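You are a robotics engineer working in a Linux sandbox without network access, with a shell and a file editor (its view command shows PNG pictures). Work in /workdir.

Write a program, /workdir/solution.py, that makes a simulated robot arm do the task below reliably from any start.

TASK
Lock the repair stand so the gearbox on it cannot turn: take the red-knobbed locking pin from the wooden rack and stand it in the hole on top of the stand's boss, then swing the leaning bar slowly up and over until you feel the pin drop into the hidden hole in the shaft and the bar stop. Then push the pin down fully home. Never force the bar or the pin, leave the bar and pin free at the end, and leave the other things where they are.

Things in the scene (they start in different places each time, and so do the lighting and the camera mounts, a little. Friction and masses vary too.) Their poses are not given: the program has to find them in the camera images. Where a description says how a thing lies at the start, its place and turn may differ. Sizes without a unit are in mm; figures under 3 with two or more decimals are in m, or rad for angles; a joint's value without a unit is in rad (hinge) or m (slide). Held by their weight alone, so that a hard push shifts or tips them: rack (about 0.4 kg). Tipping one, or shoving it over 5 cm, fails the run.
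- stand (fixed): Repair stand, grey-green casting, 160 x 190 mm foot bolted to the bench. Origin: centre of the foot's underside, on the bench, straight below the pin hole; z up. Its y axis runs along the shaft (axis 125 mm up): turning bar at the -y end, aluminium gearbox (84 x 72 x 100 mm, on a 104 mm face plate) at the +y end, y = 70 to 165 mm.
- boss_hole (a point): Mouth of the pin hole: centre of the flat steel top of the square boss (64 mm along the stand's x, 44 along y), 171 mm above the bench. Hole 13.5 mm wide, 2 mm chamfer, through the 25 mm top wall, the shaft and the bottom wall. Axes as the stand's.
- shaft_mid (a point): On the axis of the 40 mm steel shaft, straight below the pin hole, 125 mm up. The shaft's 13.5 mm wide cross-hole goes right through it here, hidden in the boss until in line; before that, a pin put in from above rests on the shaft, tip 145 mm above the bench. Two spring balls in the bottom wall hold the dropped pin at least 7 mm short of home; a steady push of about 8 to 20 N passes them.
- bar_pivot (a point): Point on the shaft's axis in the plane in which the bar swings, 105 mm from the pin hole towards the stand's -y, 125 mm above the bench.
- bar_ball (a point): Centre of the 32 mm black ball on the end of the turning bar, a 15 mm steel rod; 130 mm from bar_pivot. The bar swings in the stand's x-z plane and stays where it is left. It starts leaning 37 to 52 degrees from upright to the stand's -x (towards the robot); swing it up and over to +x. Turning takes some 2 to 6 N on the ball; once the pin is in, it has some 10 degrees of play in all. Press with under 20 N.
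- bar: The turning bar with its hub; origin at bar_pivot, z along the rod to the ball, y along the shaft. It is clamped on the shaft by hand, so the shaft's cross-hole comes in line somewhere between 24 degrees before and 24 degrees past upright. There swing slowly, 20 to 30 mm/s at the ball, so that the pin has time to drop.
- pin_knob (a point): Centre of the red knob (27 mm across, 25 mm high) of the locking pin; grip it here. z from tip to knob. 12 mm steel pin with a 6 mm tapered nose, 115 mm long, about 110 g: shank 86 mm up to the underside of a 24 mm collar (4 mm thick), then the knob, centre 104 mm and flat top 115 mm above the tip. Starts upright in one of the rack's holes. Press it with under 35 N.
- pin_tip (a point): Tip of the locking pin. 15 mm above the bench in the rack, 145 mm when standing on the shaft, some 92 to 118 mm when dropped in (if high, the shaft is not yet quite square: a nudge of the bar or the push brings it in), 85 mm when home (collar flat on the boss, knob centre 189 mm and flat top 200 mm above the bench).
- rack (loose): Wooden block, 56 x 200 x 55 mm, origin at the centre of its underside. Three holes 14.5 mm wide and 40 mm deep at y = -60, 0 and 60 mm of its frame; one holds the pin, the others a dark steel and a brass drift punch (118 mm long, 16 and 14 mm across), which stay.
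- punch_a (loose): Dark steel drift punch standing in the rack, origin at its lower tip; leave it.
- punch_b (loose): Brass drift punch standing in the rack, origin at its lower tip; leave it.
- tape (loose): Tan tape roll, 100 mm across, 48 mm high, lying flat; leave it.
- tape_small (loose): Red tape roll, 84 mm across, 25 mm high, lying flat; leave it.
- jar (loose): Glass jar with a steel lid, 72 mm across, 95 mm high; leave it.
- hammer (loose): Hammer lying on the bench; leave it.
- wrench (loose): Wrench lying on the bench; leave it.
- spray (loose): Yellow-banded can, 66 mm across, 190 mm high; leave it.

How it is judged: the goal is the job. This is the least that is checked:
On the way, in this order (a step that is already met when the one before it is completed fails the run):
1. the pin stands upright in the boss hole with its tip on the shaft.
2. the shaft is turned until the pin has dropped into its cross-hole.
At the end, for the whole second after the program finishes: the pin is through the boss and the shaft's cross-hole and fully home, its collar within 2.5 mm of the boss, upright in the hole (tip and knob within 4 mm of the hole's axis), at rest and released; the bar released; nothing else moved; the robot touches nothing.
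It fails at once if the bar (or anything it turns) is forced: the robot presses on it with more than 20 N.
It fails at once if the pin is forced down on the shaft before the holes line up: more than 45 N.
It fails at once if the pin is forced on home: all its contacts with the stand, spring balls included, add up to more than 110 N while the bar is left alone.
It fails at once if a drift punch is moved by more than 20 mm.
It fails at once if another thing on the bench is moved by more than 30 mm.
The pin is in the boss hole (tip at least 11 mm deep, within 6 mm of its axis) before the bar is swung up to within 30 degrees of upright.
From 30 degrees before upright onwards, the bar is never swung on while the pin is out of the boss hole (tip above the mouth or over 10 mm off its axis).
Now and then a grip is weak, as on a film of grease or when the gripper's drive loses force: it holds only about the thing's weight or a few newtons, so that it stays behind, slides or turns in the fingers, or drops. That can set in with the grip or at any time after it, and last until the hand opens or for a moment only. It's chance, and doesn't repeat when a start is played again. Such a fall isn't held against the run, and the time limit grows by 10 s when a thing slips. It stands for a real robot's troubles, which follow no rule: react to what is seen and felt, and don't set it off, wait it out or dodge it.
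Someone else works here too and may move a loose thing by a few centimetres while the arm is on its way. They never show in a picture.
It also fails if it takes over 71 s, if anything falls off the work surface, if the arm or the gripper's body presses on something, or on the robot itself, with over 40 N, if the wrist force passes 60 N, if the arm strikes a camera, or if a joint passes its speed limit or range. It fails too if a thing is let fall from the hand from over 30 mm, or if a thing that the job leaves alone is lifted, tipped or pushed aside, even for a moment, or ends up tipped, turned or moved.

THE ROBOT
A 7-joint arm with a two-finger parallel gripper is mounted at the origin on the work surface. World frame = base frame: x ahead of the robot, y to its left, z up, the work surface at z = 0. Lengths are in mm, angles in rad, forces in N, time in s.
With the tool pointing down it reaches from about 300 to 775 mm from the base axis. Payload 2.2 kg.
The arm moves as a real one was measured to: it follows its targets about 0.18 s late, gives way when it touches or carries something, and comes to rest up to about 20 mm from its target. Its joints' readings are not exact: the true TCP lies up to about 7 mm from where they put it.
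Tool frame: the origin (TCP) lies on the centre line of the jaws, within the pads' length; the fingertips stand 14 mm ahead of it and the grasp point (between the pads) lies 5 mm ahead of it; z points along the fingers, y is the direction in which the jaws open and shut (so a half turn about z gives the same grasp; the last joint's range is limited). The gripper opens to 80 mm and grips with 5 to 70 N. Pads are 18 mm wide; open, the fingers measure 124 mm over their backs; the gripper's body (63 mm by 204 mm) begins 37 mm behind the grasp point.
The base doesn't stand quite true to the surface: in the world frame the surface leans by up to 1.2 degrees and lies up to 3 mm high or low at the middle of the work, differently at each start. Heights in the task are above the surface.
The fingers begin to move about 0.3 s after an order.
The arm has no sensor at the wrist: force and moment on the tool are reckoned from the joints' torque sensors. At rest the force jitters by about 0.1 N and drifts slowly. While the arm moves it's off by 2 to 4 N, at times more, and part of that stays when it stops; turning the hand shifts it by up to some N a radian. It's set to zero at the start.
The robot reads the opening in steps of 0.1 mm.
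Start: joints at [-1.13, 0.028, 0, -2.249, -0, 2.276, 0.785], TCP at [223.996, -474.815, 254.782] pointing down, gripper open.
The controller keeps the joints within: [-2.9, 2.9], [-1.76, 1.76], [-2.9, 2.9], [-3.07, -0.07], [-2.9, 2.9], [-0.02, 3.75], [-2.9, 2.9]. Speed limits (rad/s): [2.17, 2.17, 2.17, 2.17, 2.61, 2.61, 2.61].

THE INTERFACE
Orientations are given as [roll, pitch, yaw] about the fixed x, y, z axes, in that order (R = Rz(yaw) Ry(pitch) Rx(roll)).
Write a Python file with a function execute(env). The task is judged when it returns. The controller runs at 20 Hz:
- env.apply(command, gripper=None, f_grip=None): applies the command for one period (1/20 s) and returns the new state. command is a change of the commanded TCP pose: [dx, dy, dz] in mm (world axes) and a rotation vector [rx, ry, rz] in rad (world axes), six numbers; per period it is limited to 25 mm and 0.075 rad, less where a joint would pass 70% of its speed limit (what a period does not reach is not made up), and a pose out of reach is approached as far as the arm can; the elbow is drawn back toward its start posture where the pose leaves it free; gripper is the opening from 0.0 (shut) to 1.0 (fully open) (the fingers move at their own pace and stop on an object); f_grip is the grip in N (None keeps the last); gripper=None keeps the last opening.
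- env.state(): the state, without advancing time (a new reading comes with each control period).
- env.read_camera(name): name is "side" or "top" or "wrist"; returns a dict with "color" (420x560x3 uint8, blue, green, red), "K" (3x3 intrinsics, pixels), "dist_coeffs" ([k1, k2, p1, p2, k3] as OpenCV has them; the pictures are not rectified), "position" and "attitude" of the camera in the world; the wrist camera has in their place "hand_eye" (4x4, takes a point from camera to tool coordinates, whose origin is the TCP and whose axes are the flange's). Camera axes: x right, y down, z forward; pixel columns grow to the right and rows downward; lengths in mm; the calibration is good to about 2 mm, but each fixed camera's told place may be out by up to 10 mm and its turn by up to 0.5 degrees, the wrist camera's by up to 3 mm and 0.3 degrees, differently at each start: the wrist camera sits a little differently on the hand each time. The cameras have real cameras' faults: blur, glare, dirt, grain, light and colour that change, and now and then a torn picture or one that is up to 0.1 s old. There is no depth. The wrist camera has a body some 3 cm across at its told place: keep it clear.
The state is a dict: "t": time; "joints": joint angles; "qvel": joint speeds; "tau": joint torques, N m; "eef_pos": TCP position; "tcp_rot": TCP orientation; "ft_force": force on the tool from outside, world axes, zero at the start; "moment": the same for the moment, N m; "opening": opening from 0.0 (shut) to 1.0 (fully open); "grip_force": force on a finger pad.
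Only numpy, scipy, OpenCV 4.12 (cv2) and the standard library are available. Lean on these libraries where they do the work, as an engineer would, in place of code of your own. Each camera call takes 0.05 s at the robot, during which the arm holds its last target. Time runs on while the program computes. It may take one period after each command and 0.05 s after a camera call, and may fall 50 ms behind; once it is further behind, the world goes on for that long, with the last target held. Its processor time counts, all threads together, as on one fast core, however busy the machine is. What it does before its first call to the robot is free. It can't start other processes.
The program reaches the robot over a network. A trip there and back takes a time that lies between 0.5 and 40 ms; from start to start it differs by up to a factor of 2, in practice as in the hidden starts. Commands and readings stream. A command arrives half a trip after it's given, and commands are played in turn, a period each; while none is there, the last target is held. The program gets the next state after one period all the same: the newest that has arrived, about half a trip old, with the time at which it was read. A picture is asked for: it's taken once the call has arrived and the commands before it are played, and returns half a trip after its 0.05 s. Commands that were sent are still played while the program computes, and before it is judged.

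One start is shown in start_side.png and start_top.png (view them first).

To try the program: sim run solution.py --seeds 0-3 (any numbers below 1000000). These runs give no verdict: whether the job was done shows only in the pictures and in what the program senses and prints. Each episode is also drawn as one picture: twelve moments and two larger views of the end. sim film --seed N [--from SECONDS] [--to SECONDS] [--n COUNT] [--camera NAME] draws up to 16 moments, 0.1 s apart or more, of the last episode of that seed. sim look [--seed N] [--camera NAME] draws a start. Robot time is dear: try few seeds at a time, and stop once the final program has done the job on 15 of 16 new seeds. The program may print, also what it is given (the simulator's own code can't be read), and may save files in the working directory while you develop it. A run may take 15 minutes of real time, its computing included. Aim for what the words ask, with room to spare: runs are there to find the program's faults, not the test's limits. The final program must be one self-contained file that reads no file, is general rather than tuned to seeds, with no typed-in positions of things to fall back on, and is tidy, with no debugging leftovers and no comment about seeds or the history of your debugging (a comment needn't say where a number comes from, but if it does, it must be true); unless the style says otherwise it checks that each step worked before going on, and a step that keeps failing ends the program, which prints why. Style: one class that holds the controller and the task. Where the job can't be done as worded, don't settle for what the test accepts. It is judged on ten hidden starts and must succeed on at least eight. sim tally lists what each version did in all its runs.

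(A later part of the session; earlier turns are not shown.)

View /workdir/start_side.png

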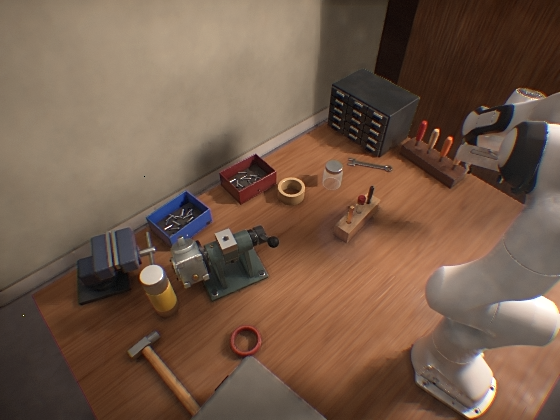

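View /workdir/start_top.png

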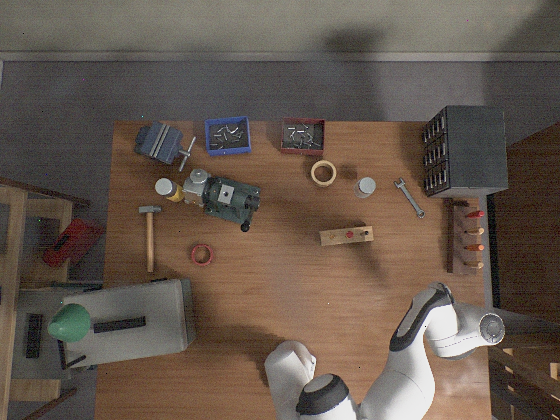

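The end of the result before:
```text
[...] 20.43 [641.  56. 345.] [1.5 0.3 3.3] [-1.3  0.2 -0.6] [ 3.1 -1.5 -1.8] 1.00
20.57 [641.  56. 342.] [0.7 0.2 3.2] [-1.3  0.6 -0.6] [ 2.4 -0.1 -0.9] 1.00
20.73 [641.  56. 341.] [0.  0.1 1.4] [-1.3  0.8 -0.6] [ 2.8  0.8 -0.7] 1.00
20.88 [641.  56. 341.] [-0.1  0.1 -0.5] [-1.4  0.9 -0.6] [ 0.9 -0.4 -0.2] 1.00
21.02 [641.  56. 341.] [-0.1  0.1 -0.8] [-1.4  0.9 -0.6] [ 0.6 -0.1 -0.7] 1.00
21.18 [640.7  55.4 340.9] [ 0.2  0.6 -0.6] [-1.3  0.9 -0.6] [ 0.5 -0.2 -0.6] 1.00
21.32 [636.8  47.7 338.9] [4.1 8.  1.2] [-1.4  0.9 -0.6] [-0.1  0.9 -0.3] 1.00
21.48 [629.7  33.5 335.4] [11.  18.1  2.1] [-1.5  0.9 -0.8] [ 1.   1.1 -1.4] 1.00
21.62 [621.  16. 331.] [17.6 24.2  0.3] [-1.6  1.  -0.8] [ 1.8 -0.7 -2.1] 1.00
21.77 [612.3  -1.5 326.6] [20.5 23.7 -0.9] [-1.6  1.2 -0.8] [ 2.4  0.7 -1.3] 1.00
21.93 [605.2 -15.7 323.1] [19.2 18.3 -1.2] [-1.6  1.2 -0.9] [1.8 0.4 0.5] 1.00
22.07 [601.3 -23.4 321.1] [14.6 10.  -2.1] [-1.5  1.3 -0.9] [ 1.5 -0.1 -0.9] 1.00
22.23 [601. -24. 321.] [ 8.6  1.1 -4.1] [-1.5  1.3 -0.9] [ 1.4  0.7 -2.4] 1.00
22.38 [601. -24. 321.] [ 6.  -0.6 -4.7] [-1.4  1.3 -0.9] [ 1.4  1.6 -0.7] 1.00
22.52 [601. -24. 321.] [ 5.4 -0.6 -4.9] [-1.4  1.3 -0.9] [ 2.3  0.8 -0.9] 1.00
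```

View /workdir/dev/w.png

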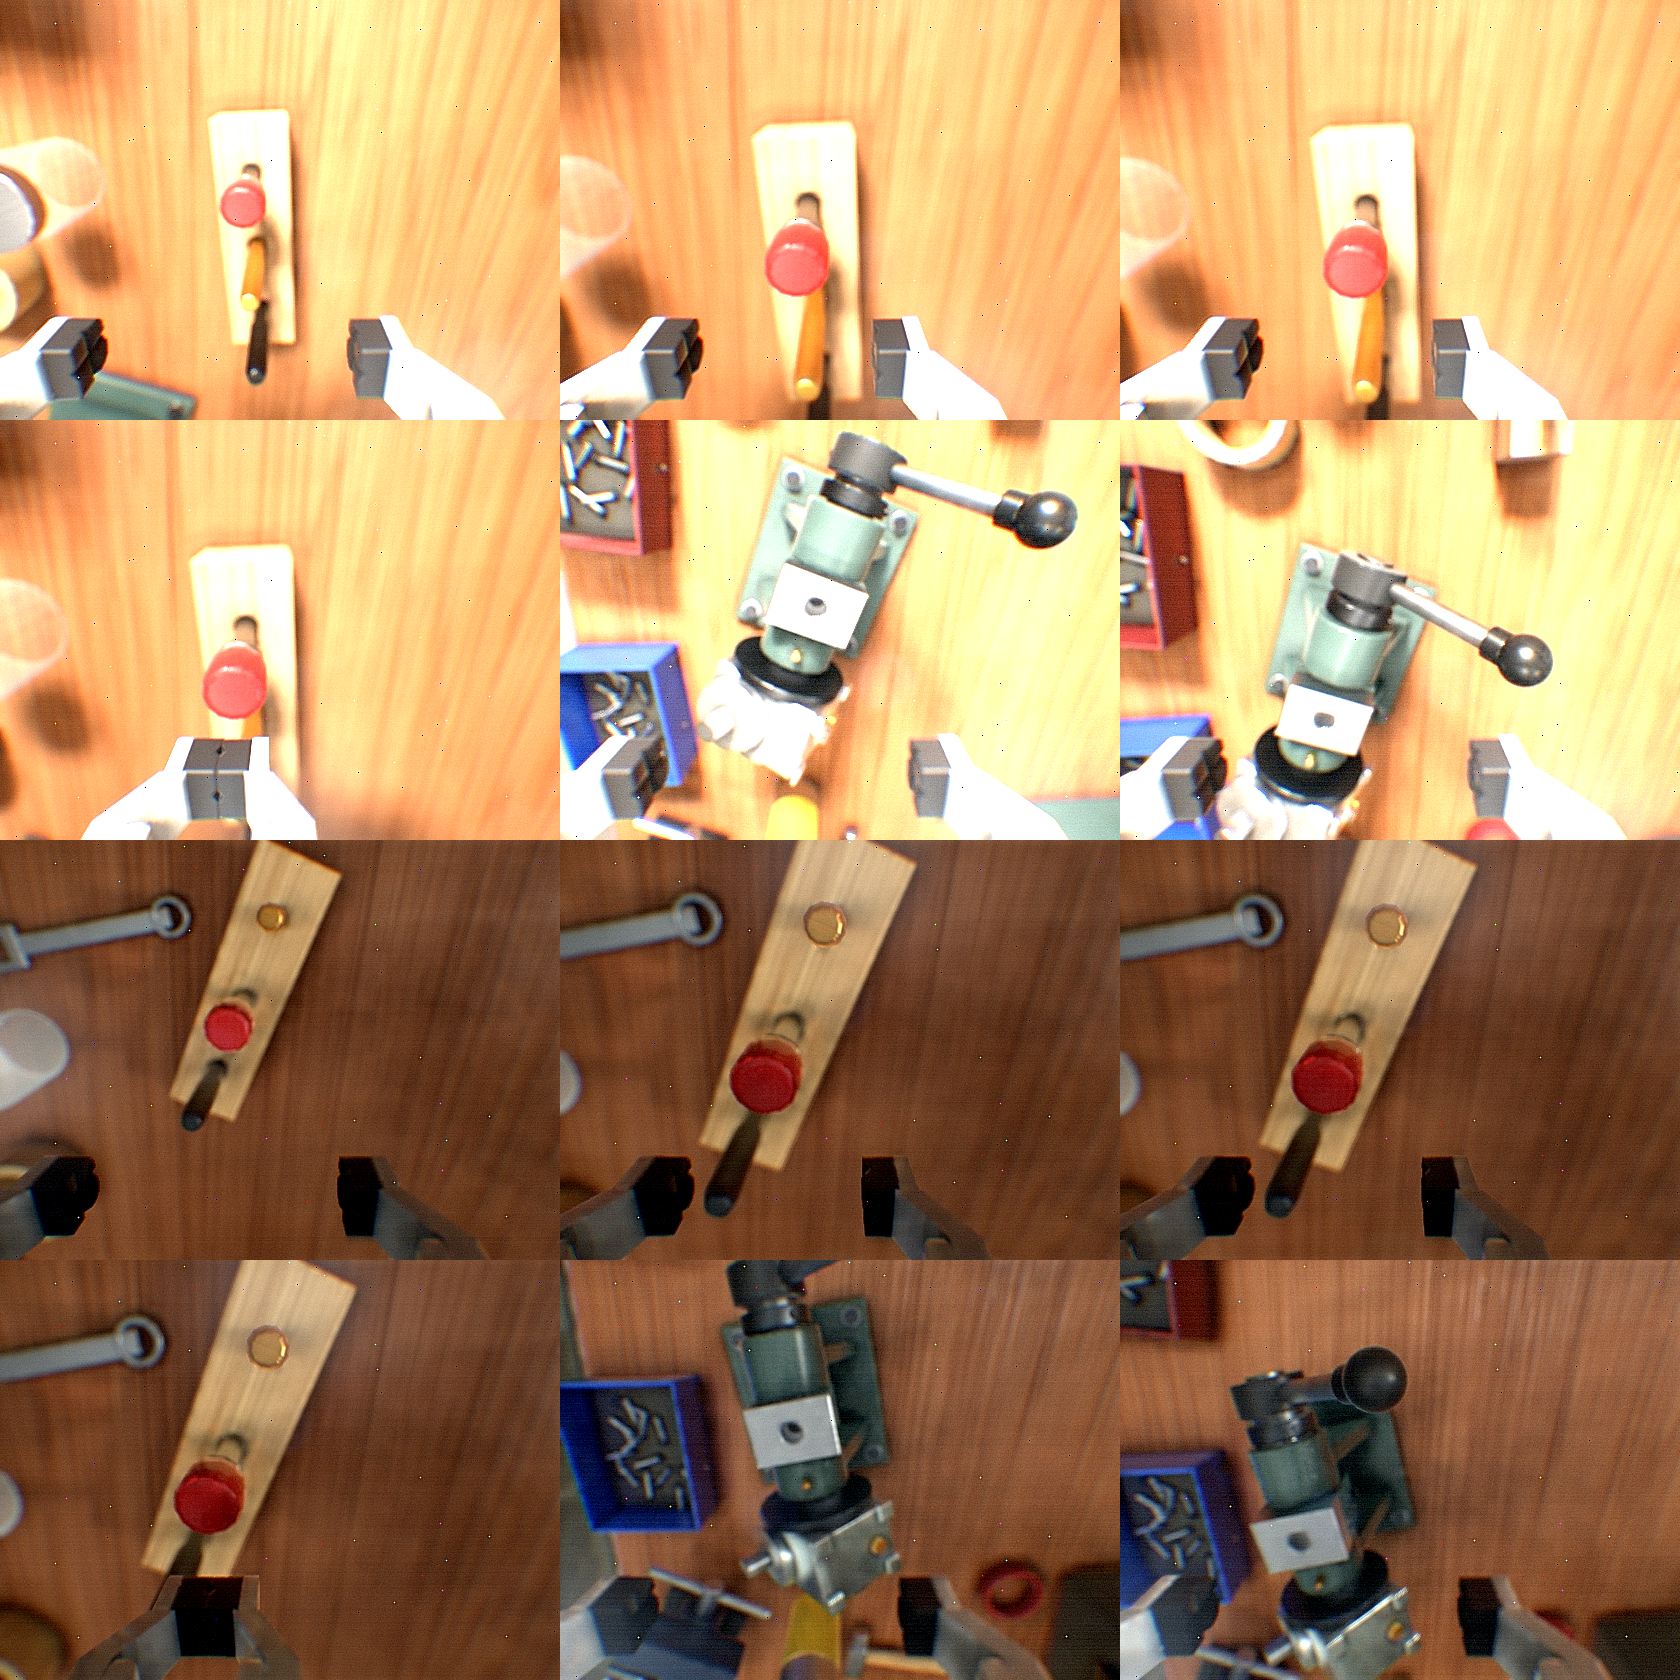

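```bash
cd /workdir; cat > dev/kin.py <<'E'
import numpy as np
from scipy.spatial.transform import Rotation as Rot
DH=[(0,333,0),(0,0,-90),(0,316,90),(82.5,0,90),(-82.5,384,-90),(0,0,90),(88,0,90)]
def fk(q,L=210.4):
    T=np.eye(4);Z=[];P=[]
    for (a,d,al),t in zip(DH,q):
        ca,sa=np.cos(np.radians(al)),np.sin(np.radians(al));c,s=np.cos(t),np.sin(t)
        T=T@np.array([[c,-s,0,a],[s*ca,c*ca,-sa,-d*sa],[s*sa,c*sa,ca,d*ca],[0,0,0,1]]);Z.append(T[:3,2]);P.append(T[:3,3])
    p=T[:3,3]+L*T[:3,2];Z=np.array(Z);P=np.array(P)
    return p,T[:3,:3]@Rot.from_euler('z',-np.pi/4).as_matrix(),np.vstack([np.cross(Z,p-P).T,Z.T])
E
cat > dev/m2.py <<'E'
import pickle,glob,cv2,numpy as np
from kin import *
np.set_printoptions(precision=1,suppress=True,linewidth=200)
for n,f in enumerate(sorted(glob.glob('/workdir/dev/d1/*.pkl'))):
    log,pics=pickle.load(open(f,'rb'))
    print(fk(log[0][2]['joints'])[0]-log[0][2]['eef_pos'],fk(log[200][2]['joints'])[0]-log[200][2]['eef_pos'])
    if n==1:
      for p,r,s in log[::4]:
        J=fk(s['joints'])[2]
        e=np.r_[p-s['eef_pos'],(Rot.from_rotvec(r)*Rot.from_euler('xyz',s['tcp_rot']).inv()).as_rotvec()]
        print('%.2f'%s['t'],np.linalg.pinv(J)@e*1e3,s['qvel']*1e3,np.round(s['joints']*1e3).astype(int))
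E
cd dev; python3 m2.py
```

View /workdir/pics/film_22_0.png

```text
[-0.   0.  -4.8] [-0.   0.  -4.8]
[-0.   0.  -4.8] [-0.1  0.  -4.8]
0.16 [ 0.5  0.3  0.5  0.2 -0.   0.1  1.7] [0.4 0.2 1.  0.2 0.7 1.4 0.8] [-1130    32     0 -2249     0  2276   785]
0.36 [12.5  6.4 11.2  5.5 -0.3  1.1 40.2] [13.7  1.6  4.3  0.4  0.  -0.4 -2.9] [-1130    32     0 -2249     0  2276   785]
0.56 [28.2 19.4 25.  18.7 -1.   2.8 95. ] [107.3  15.1  79.6  -0.5  -1.3   0.6 289.7] [-1119    33     8 -2249     0  2276   811]
0.76 [ 36.   38.9  30.8  42.8  -3.2   2.4 124.1] [190.1  63.8 127.2  50.1  -0.5  13.  503.7] [-1089    40    30 -2247     0  2277   893]
0.96 [ 40.8  56.4  31.2  63.6  -9.5  -1.2 141.5] [233.1 150.8 130.  162.2   0.1   0.7 606.5] [-1047    62    57 -2225     0  2278  1005]
1.16 [ 45.1  69.1  27.2  81.4 -20.1  -8.6 150.7] [266.7 220.8 112.6 243.4   1.4   0.6 653.1] [ -997   100    82 -2184     0  2278  1132]
1.36 [ 47.3  76.9  19.3  97.2 -27.6 -22.  148.1] [285.5 271.2  76.8 306.6 -52.4   0.7 661.8] [ -942   150   101 -2129    -5  2278  1265]
1.56 [ 45.9  77.9  10.  107.6 -28.  -40.3 132.3] [284.6 294.2  33.7 345.2 -53.8  -5.6 598.9] [ -885   207   113 -2063   -17  2278  1393]
1.76 [ 39.6  70.3   2.1 105.2 -24.4 -48.3 106.5] [250.5 280.4   3.  360.7 -39.5 -87.  480.1] [ -831   265   117 -1991   -26  2267  1502]
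1.96 [ 28.   53.3  -3.7  86.  -19.9 -44.8  73.4] [177.4 224.6   0.5 304.9 -21.2 -86.5 329.3] [ -788   316   117 -1923   -32  2249  1583]
2.16 [ 12.   26.4  -7.9  51.1 -16.4 -35.6  35.9] [ 80.2 130.3   0.2 174.    0.1 -50.2 138.5] [ -762   352   117 -1874   -34  2234  1631]
2.36 [  6.5  12.2  -8.3  32.4 -14.5 -30.2  23.3] [ 22.6  23.4 -35.2  36.3   0.9 -14.   -1.1] [ -753   366   114 -1855   -34  2229  1642]
2.56 [  7.1  11.   -6.   29.6 -12.  -28.6  21.7] [ 25.1   0.5 -37.    7.4   1.7  -4.2  -1.2] [ -749   367   106 -1852   -34  2227  1642]
2.76 [  6.2  10.8  -5.   29.   -9.  -28.4  19.7] [ 37.3  -0.5 -35.6  -0.5   0.9  -0.   -0.4] [ -743   367    99 -1852   -34  2227  1642]
2.96 [  4.8  10.6  -4.3  28.9  -6.2 -28.3  17.8] [ 32.2  -0.5 -32.5   0.8   0.5  -0.   -0.7] [ -736   367    92 -1852   -34  2227  1642]
3.23 [  3.7  11.   -3.2  28.4  -2.9 -27.4  15.7] [ 23.7   0.6 -23.1   1.3  -1.8   0.5  -0.5] [ -728   367    84 -1851   -34  2227  1642]
3.42 [ 3.5 22.  -3.2 21.3 -2.5 -8.5 15.4] [ 22.4  15.4 -26.2  -1.    1.6   0.6  -0.5] [ -724   368    80 -1851   -34  2227  1642]
3.62 [ 3.2 33.1 -3.3  9.1 -2.4 25.1 15.3] [ 26.4  93.5 -29.5  -0.7   0.   -0.2   1. ] [ -719   378    74 -1851   -34  2227  1642]
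3.83 [ 3.1 32.  -3.5 -1.2 -2.1 43.  15.1] [ 25.  162.  -29.5  -0.6  -1.3 154.    0.3] [ -714   404    68 -1851   -34  2245  1642]
4.03 [ 2.9 19.3 -3.3 -6.4 -1.2 36.9 14.5] [ 23.9 157.2 -28.8  -1.9  -0.9 151.4  -0. ] [ -709   438    62 -1851   -34  2277  1642]
4.22 [ 2.2  0.2 -2.4 -7.1  0.7 20.  13.3] [ 21.6  85.1 -22.9  -0.1  -0.7  78.5  -0.2] [ -704   463    58 -1851   -34  2301  1642]
4.42 [ 1.4 -6.9 -1.6 -7.1  2.5 13.7 12.1] [ 16.5  -2.4 -16.3   0.7   0.5   2.8  -0.1] [ -701   470    54 -1851   -34  2307  1642]
4.62 [ 0.6 -7.  -1.  -7.1  4.  13.  11.1] [ 14.7  -0.8 -15.6  -1.    0.8  -0.    0.4] [ -698   470    50 -1851   -34  2308  1642]
4.83 [-0.1 -7.  -0.3 -7.1  5.5 13.  10.2] [ 12.7  -0.7 -15.6  -0.9  -0.6   0.8   1.8] [ -695   470    47 -1851   -34  2308  1642]
5.08 [-0.7 -7.4  0.4 -6.1  7.2 11.6  9.3] [ 8.2  2.1 -7.8  1.5  0.6 -0.2  0.7] [ -691   470    44 -1851   -34  2308  1642]
5.28 [-0.9 -8.   0.9 -4.   8.2  8.9  8.9] [ 10.5  -1.1 -10.4  -0.5   0.6   1.   -1.3] [ -689   470    42 -1851   -34  2308  1642]
5.48 [-1.4 -8.7  1.4 -1.9  9.3  6.2  8.4] [10.  -1.  -9.6 -2.1 -1.2 -0.7 -1.6] [ -687   470    40 -1851   -34  2308  1642]
5.68 [-1.9 -9.4  1.8  0.2 10.4  3.5  7.9] [ 12.2   0.2 -10.5   1.3  -1.8  -1.1   1.3] [ -685   470    38 -1851   -34  2308  1642]
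5.88 [ -2.3 -10.1   2.2   2.3  11.5   0.7   7.4] [10.8  0.5 -8.   0.3 -1.5  0.2 -0.2] [ -683   470    36 -1851   -34  2308  1642]
6.08 [ -2.7 -10.7   2.6   4.1  12.4  -2.    6.9] [ 7.4  0.5 -8.6  6.1 -0.4  1.6 -1. ] [ -681   470    34 -1851   -34  2308  1642]
6.34 [ -3.1 -11.3   3.    3.2  13.4  -3.8   6.3] [ 7.3  2.1 -8.5 11.   4.   0.8 -0.7] [ -679   470    32 -1849   -34  2308  1642]
6.54 [ -3.3 -11.2   3.    2.4  13.6  -3.8   5.9] [ 8.   1.8 -7.3  0.2  4.4  0.1  1. ] [ -678   470    31 -1848   -34  2308  1642]
6.74 [ -3.4 -11.3   3.2   2.4  13.6  -3.8   5.4] [ 9.1  0.7 -6.3  1.1  4.   0.1  1.2] [ -676   470    29 -1848   -33  2308  1642]
6.94 [ -3.6 -11.3   3.3   2.4  13.6  -3.8   4.9] [ 6.1 -0.8 -7.1  0.8  4.  -1.   0.2] [ -675   470    28 -1848   -32  2308  1642]
7.14 [ -3.7 -11.3   3.3   2.4  13.7  -3.8   4.4] [ 5.8  0.5 -7.4 -2.1  2.2  0.4 -0.4] [ -674   470    27 -1848   -31  2308  1642]
7.34 [ -3.8 -11.3   3.4   2.4  13.7  -3.8   4. ] [ 4.5  0.6 -5.8 -0.3  3.1 -1.3  1.5] [ -673   470    25 -1848   -31  2308  1642]
7.54 [ -3.9 -11.3   3.5   2.4  13.8  -3.8   3.6] [ 4.6  1.  -4.5 -0.8  1.6 -0.2  1.1] [ -672   470    24 -1848   -30  2308  1642]
7.80 [ -4.2 -24.3   3.9   5.1  14.4 -19.6   2.7] [ 3.4 -1.4 -2.8  4.6  1.6 -0.4  0.2] [ -671   470    23 -1848   -30  2308  1642]
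8.00 [ -4.8 -62.9   5.   14.3  16.7 -77.7   0.6] [   2.4 -109.3   -2.6   49.6    0.  -101.7    0.3] [ -670   461    23 -1844   -29  2305  1642]
8.20 [  -5.1  -81.1    5.4   27.2   18.8 -111.6   -1.7] [   4.  -276.1   -0.7  155.2    7.7 -426.1    1.1] [ -669   421    22 -1823   -29  2247  1642]
8.40 [  -4.7  -64.8    4.4   47.4   19.6 -116.4   -3.2] [   4.  -306.4    1.6  236.1    7.1 -531.1    1.6] [ -669   361    22 -1783   -27  2148  1642]
8.60 [  -4.2  -34.7    3.2   61.9   19.5 -102.4   -3.9] [   3.5 -213.7   -0.1  291.2    5.4 -494.3    0.9] [ -668   308    22 -1729   -26  2043  1642]
8.80 [ -4.1  -9.1   2.3  50.   18.8 -66.4  -3.7] [   5.1  -95.5   -1.5  255.5    1.5 -340.2    0.4] [ -667   277    22 -1673   -25  1957  1642]
9.00 [  3.6  -8.    6.2   4.9  16.9 -22.4   9.5] [  7.5  -4.   -2.2  74.7   3.8 -70.1   0.2] [ -666   268    22 -1637   -24  1915  1642]
9.20 [ 29.  -46.1  18.9 -55.2  11.7   0.2  57.6] [137.   -2.5  -4.   -7.7  11.9  -1.5  94.1] [ -655   268    22 -1635   -22  1911  1645]
9.40 [  49.6  -87.4   30.8 -114.8    8.2   26.8   94.4] [ 268.2 -115.6  100.6 -195.     1.9    0.4  358.9] [ -612   259    29 -1653   -22  1911  1692]
9.60 [  60.6  -92.5   39.6 -126.1    5.7   47.9  116.5] [ 356.9 -204.   183.7 -287.1    3.4   34.   531.3] [ -550   225    60 -1704   -22  1912  1784]
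9.80 [ 67.7 -67.   46.7 -95.8   1.7  46.4 132.6] [ 417.2 -146.3  227.1 -236.1    2.7   81.6  639.3] [ -474   187   103 -1759   -22  1926  1903]
10.00 [ 72.8 -27.5  49.4 -43.4  -7.9  34.2 142.5] [466.9   2.5 237.3 -58.5   1.7  52.8 702.8] [ -387   172   152 -1790   -22  1941  2040]
10.20 [ 75.8  30.6  46.3  29.5 -25.3  16.2 145.5] [497.4  35.3 200.    0.9 -47.8  50.3 710.2] [ -291   174   197 -1794   -24  1948  2182]
10.40 [ 74.6  88.9  36.7 109.5 -35.  -12.  135.3] [ 516.3  266.5  133.5  294.1 -119.2    2.5  666.4] [ -191   202   233 -1768   -43  1952  2323]
10.60 [ 70.2 111.1  21.1 151.6 -38.1 -47.3 112.1] [ 495.9  432.5   41.   519.9 -125.2  -38.4  536. ] [  -90   274   252 -1684   -68  1952  2445]
10.80 [ 57.5 102.3   6.6 155.1 -31.6 -60.4  79.5] [ 406.9  452.     0.8  606.2  -94.7 -181.6  375.7] [    1   365   254 -1569   -91  1926  2538]
11.00 [ 32.7  67.6  -4.4 114.2 -21.9 -49.6  43.4] [ 273.6  342.9  -34.7  496.   -36.1 -167.8  197.1] [   68   446   253 -1455  -105  1889  2596]
11.20 [  7.6  22.2  -8.1  51.4 -10.9 -29.2  18. ] [120.5 134.2 -94.1 204.2  -0.9 -63.6  15.7] [  109   495   239 -1383  -107  1865  2617]
11.40 [  4.4   9.7  -4.   31.5  -3.3 -22.2  13.6] [ 45.9   8.5 -86.3  40.4   1.3 -16.7  -0.8] [  123   507   220 -1362  -107  1858  2617]
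11.60 [  2.8   8.7  -0.4  27.    3.4 -19.9   9.9] [ 66.2  -1.1 -79.1  10.6  -0.4  -3.2  -0.4] [  134   507   204 -1358  -107  1856  2617]
11.80 [ -0.8   7.7   1.7  25.7  10.5 -19.5   6.1] [ 65.9  -0.6 -74.9   4.6  -0.4   0.4  -1. ] [  147   507   188 -1357  -107  1856  2617]
12.00 [ -3.    6.8   3.   24.7  14.1 -19.1   2.3] [ 55.2  -1.7 -73.8   5.2  30.7   0.3   0.5] [  160   507   173 -1356  -103  1856  2617]
12.26 [ -3.3  17.1   3.1  41.1  13.7 -25.1  -2.9] [ 38.3   0.8 -48.8  12.   17.8  -4.4   1.2] [  172   507   157 -1354   -96  1856  2617]
12.46 [ -3.4  27.7   3.4  54.9  13.3 -28.7  -7.4] [ 44.2  45.4 -62.1  89.1  23.1 -38.6   0.4] [  180   511   145 -1344   -92  1851  2617]
12.66 [ -4.   30.4   4.2  59.   13.2 -29.8 -11.8] [ 43.6  76.6 -59.2 120.   21.9 -42.1   0.6] [  189   524   133 -1322   -87  1843  2617]
12.86 [ -5.   30.5   5.   60.4  13.1 -30.7 -16.1] [ 40.5  80.4 -53.2 130.8  21.1 -47.3  -0.1] [  198   540   122 -1297   -83  1834  2617]
13.06 [ -5.9  30.8   5.8  61.4  12.9 -31.  -20.1] [ 34.1  77.9 -49.6 133.5  20.6 -52.3  -0.6] [  205   556   111 -1271   -79  1824  2617]
13.26 [ -6.9  19.4   7.1  43.2  13.2 -24.  -22.6] [ 31.   69.5 -42.6 108.7  20.5 -36.9   0.4] [  212   572   102 -1244   -75  1814  2617]
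13.46 [ -7.6  11.3   7.7  31.3  13.2 -20.5 -24.1] [ 28.5  18.8 -36.4  27.   21.6  -8.8  -7.8] [  218   580    94 -1232   -71  1810  2616]
13.66 [ -8.2   5.7   7.9  21.8  13.5 -16.8 -24.1] [ 26.   -1.5 -35.2   5.3  21.1  -4.   -9.3] [  223   581    87 -1229   -67  1809  2615]
13.86 [ -8.5 -11.5   8.4  -6.   13.8  -6.1 -22.7] [ 23.3   1.2 -27.5  -0.9  18.2  -0.7  -3.8] [  228   581    80 -1229   -63  1809  2613]
14.06 [ -9.6 -28.7   8.5 -33.6  14.    4.5 -22.2] [ 27.7   2.3 -25.    0.3  16.9  -1.6  -1.3] [  233   581    75 -1229   -59  1809  2613]
14.26 [-10.7 -45.8   8.5 -60.7  14.2  15.1 -21.8] [ 21.8  -3.7 -21.  -15.9  15.5   0.2  -0.8] [  238   581    71 -1230   -56  1809  2613]
14.46 [-11.2 -57.    8.5 -76.9  14.4  25.2 -21.3] [ 19.  -51.9 -20.2 -84.3  15.6   1.9   0.8] [  242   576    66 -1240   -53  1809  2613]
14.66 [-11.2 -54.9   8.1 -75.5  14.5  31.9 -21.4] [  17.7  -79.3  -19.1 -107.2   14.3   -0.9    0.4] [  246   562    62 -1260   -51  1809  2613]
14.86 [-11.4 -41.3   7.5 -56.9  14.6  31.3 -22.6] [ 13.5 -37.7 -18.9 -53.4  10.4   1.6  -0.8] [  250   549    59 -1277   -48  1809  2613]
15.06 [-11.2 -37.7   7.5 -51.5  14.5  31.2 -23.6] [ 11.4  -2.1 -18.  -10.1   9.4   1.7  -3.3] [  252   545    55 -1282   -46  1809  2613]
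15.26 [ -7.5 -34.    8.5 -44.7  13.8  28.7 -19.7] [ 16.6   0.6 -13.9   0.6   9.3   0.3  -1.5] [  255   545    51 -1283   -45  1809  2613]
15.46 [ -5.3 -29.2   8.3 -36.9  13.2  25.7 -15. ] [36.4  0.7 -9.7  2.   3.8  2.5  0.1] [  260   545    49 -1283   -43  1809  2613]
15.66 [ -4.9 -24.3   7.4 -29.   13.6  22.8 -10.4] [35.   0.9 -9.6 -0.6  5.8 -0.7 -0.1] [  267   545    47 -1283   -42  1809  2613]
15.86 [ -4.  -19.2   6.6 -20.9  13.7  19.7  -5.8] [ 31.    0.  -10.   -0.6   7.1   0.7  -0.1] [  274   545    45 -1283   -41  1809  2613]
16.06 [ -2.8 -14.1   6.  -12.6  13.6  16.6  -1.2] [30.2 -0.9 -9.7  0.7  5.6 -0.1 -1.4] [  280   545    43 -1283   -39  1809  2613]
16.26 [ -5.1 -12.9   4.4 -10.5  14.1  15.9  -0.7] [28.2  1.  -9.6 -2.4  2.5  1.5 -2.1] [  286   545    41 -1283   -38  1809  2613]
16.46 [ -6.4 -12.9   4.  -10.6  14.6  15.9  -1.4] [  7.3   0.1 -11.3  -0.4   4.2   0.3   0.2] [  289   545    39 -1283   -37  1809  2613]
16.66 [ -7.  -14.3   4.  -12.7  14.5  16.7  -3.4] [  3.6  -0.8 -11.1   0.8   6.    1.   -1.7] [  290   545    37 -1283   -36  1809  2613]
16.86 [-10.7 -19.5   3.5 -21.   15.3  20.   -9.5] [ -2.    0.4 -23.   -0.4   6.9  -0.3   1.3] [  291   545    34 -1283   -35  1809  2613]
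17.06 [-12.8 -24.7   4.5 -29.2  16.5  23.2 -16. ] [  1.2  -0.1 -29.    0.4   3.8   1.    1.3] [  291   545    29 -1283   -34  1809  2613]
17.26 [-15.  -29.8   5.5 -37.3  17.8  26.3 -22.5] [  0.1   0.2 -27.6  -0.3   6.    0.2   1.1] [  291   545    23 -1283   -33  1809  2613]
17.46 [-17.2 -34.9   6.4 -45.3  19.2  29.4 -28.9] [ -2.1   0.  -26.9  -0.5   3.1  -0.5   1.6] [  291   545    18 -1283   -32  1809  2613]
17.66 [-17.9 -38.5   7.3 -51.1  20.5  31.4 -31.8] [ -5.1  -2.1 -25.7  -0.2   5.5   1.1 -22.5] [  291   545    13 -1283   -31  1810  2610]
17.86 [-15.2 -38.3   8.3 -50.9  20.3  31.1 -28.8] [-2.1 -2.6 -6.  -0.4  4.7  0.7 -9.4] [  289   545    10 -1283   -30  1810  2607]
18.06 [-14.8 -38.2   8.3 -50.8  20.1  31.1 -28.5] [ 2.   0.3 -0.2 -0.7  1.2 -1.8 -0.1] [  289   545     9 -1283   -30  1810  2606]
18.26 [-14.7 -38.6   8.3 -44.1  20.   23.8 -28.6] [ 0.1 -3.3 -0.4  1.3  1.1  0.8 -1.4] [  289   545     9 -1283   -30  1810  2606]
18.46 [-14.6 -36.3   8.2 -34.8  20.   13.9 -28.8] [ -0.6 -23.9   0.3  -1.2  -0.4   1.8  -1.3] [  289   542     9 -1283   -29  1810  2606]
18.66 [-14.4 -31.3   8.1 -25.   20.    3.8 -28.9] [ -1.2 -25.7  -1.   -0.1   2.7   0.   -1.4] [  289   536     9 -1283   -29  1810  2606]
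18.86 [-14.2 -26.7   8.  -15.2  20.1  -6.3 -29. ] [  0.6 -22.2   0.5  -0.5   0.2   1.2  -1.2] [  289   532     9 -1283   -29  1810  2606]
19.06 [-14.  -22.5   7.9  -5.3  20.2 -16.4 -29.1] [ -1.5 -19.5  -1.3  -0.8   0.5  -3.   -0.3] [  289   527     9 -1283   -29  1810  2606]
19.26 [-13.8 -17.6   7.8  -2.5  20.1 -15.6 -29. ] [  0.1 -22.6  -1.    0.4   2.3 -18.2  -2.2] [  289   522     9 -1283   -28  1806  2605]
19.46 [-13.7 -15.4   7.7  -2.3  20.  -13.9 -28.9] [ 0.   0.1 -1.3 -0.4 -1.   1.1 -1.3] [  289   520     9 -1283   -28  1805  2605]
19.66 [-13.6 -15.3   7.7  -4.7  19.9 -11.3 -28.7] [-0.1  0.2  0.2 -0.9  1.  -0.7 -0.3] [  289   520     9 -1283   -28  1804  2605]
19.86 [-13.6 -14.9   7.7 -14.3  19.7  -1.3 -28.4] [ 0.2 -0.3 -0.4  0.1 -0.1 -1.3 -0.1] [  289   520     8 -1283   -28  1804  2605]
20.06 [-13.6 -14.6   7.7 -23.9  19.6   8.7 -28.1] [-0.7  1.  -0.6 -3.9  1.3  1.  -0.8] [  289   520     8 -1283   -28  1804  2605]
20.26 [-13.5 -14.2   7.6 -29.2  19.3  18.6 -27.9] [  0.1   1.6   1.7 -36.8   1.3  -1.3  -2.6] [  289   520     8 -1287   -28  1804  2605]
20.46 [-13.5 -14.    7.6 -31.3  19.1  28.5 -27.7] [ -0.6   6.4   0.1 -33.8  -1.5   0.9   0.5] [  289   521     8 -1295   -27  1804  2605]
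20.66 [-13.4 -14.3   7.5 -31.2  18.9  33.8 -27.6] [  0.1   6.   -2.3 -38.7   1.2  32.9   0.4] [  289   521     8 -1302   -27  1806  2605]
20.86 [-13.4 -15.2   7.6 -25.3  18.9  28.1 -27.7] [ -1.2   1.   -0.5 -11.2  -0.4  12.3   1.1] [  289   522     8 -1307   -27  1812  2605]
21.06 [-13.3 -15.3   7.6 -24.6  18.9  27.6 -27.8] [ 0.5  1.   0.6  1.3 -2.1 -2.8 -1.2] [  289   523     8 -1308   -27  1813  2605]
21.26 [-17.9 -30.4   6.3 -51.6  19.5  39.5 -33.3] [ 2.2  0.3 -5.  -4.1 -0.1  7.8 -6.3] [  289   523     8 -1308   -27  1813  2605]
21.46 [ -31.   -82.4    2.9 -135.7   23.    70.8  -48.4] [ -29.8  -39.7  -39.5 -164.2    3.5  124.8  -68.2] [  288   521     2 -1320   -27  1824  2598]
21.66 [ -36.5 -117.3    0.6 -184.2   25.3   85.   -56.5] [-113.9 -216.6  -39.4 -418.    15.8  198.9 -144.2] [  273   495    -5 -1381   -25  1859  2576]
21.86 [ -31.6 -110.2    0.1 -171.1   24.8   79.5  -54.2] [-130.  -284.6  -43.7 -488.7   16.2  197.6 -162.1] [  248   442   -14 -1475   -21  1900  2543]
22.06 [ -21.3  -78.1    2.4 -117.3   23.9   58.8  -43.6] [ -89.5 -224.2  -30.3 -382.5    7.3  152.3 -114.1] [  226   390   -22 -1565   -19  1936  2514]
22.26 [-11.6 -44.7   5.9 -59.8  23.2  35.9 -31.3] [ -22.9  -95.4    0.5 -156.4    0.1   57.7  -20.9] [  214   357   -25 -1620   -18  1957  2500]
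22.46 [-11.1 -35.2   6.  -44.   23.3  30.  -30.9] [ -1.3 -13.6  -0.5 -26.8  -2.   11.5  -1.1] [  214   348   -25 -1635   -18  1963  2499]
```

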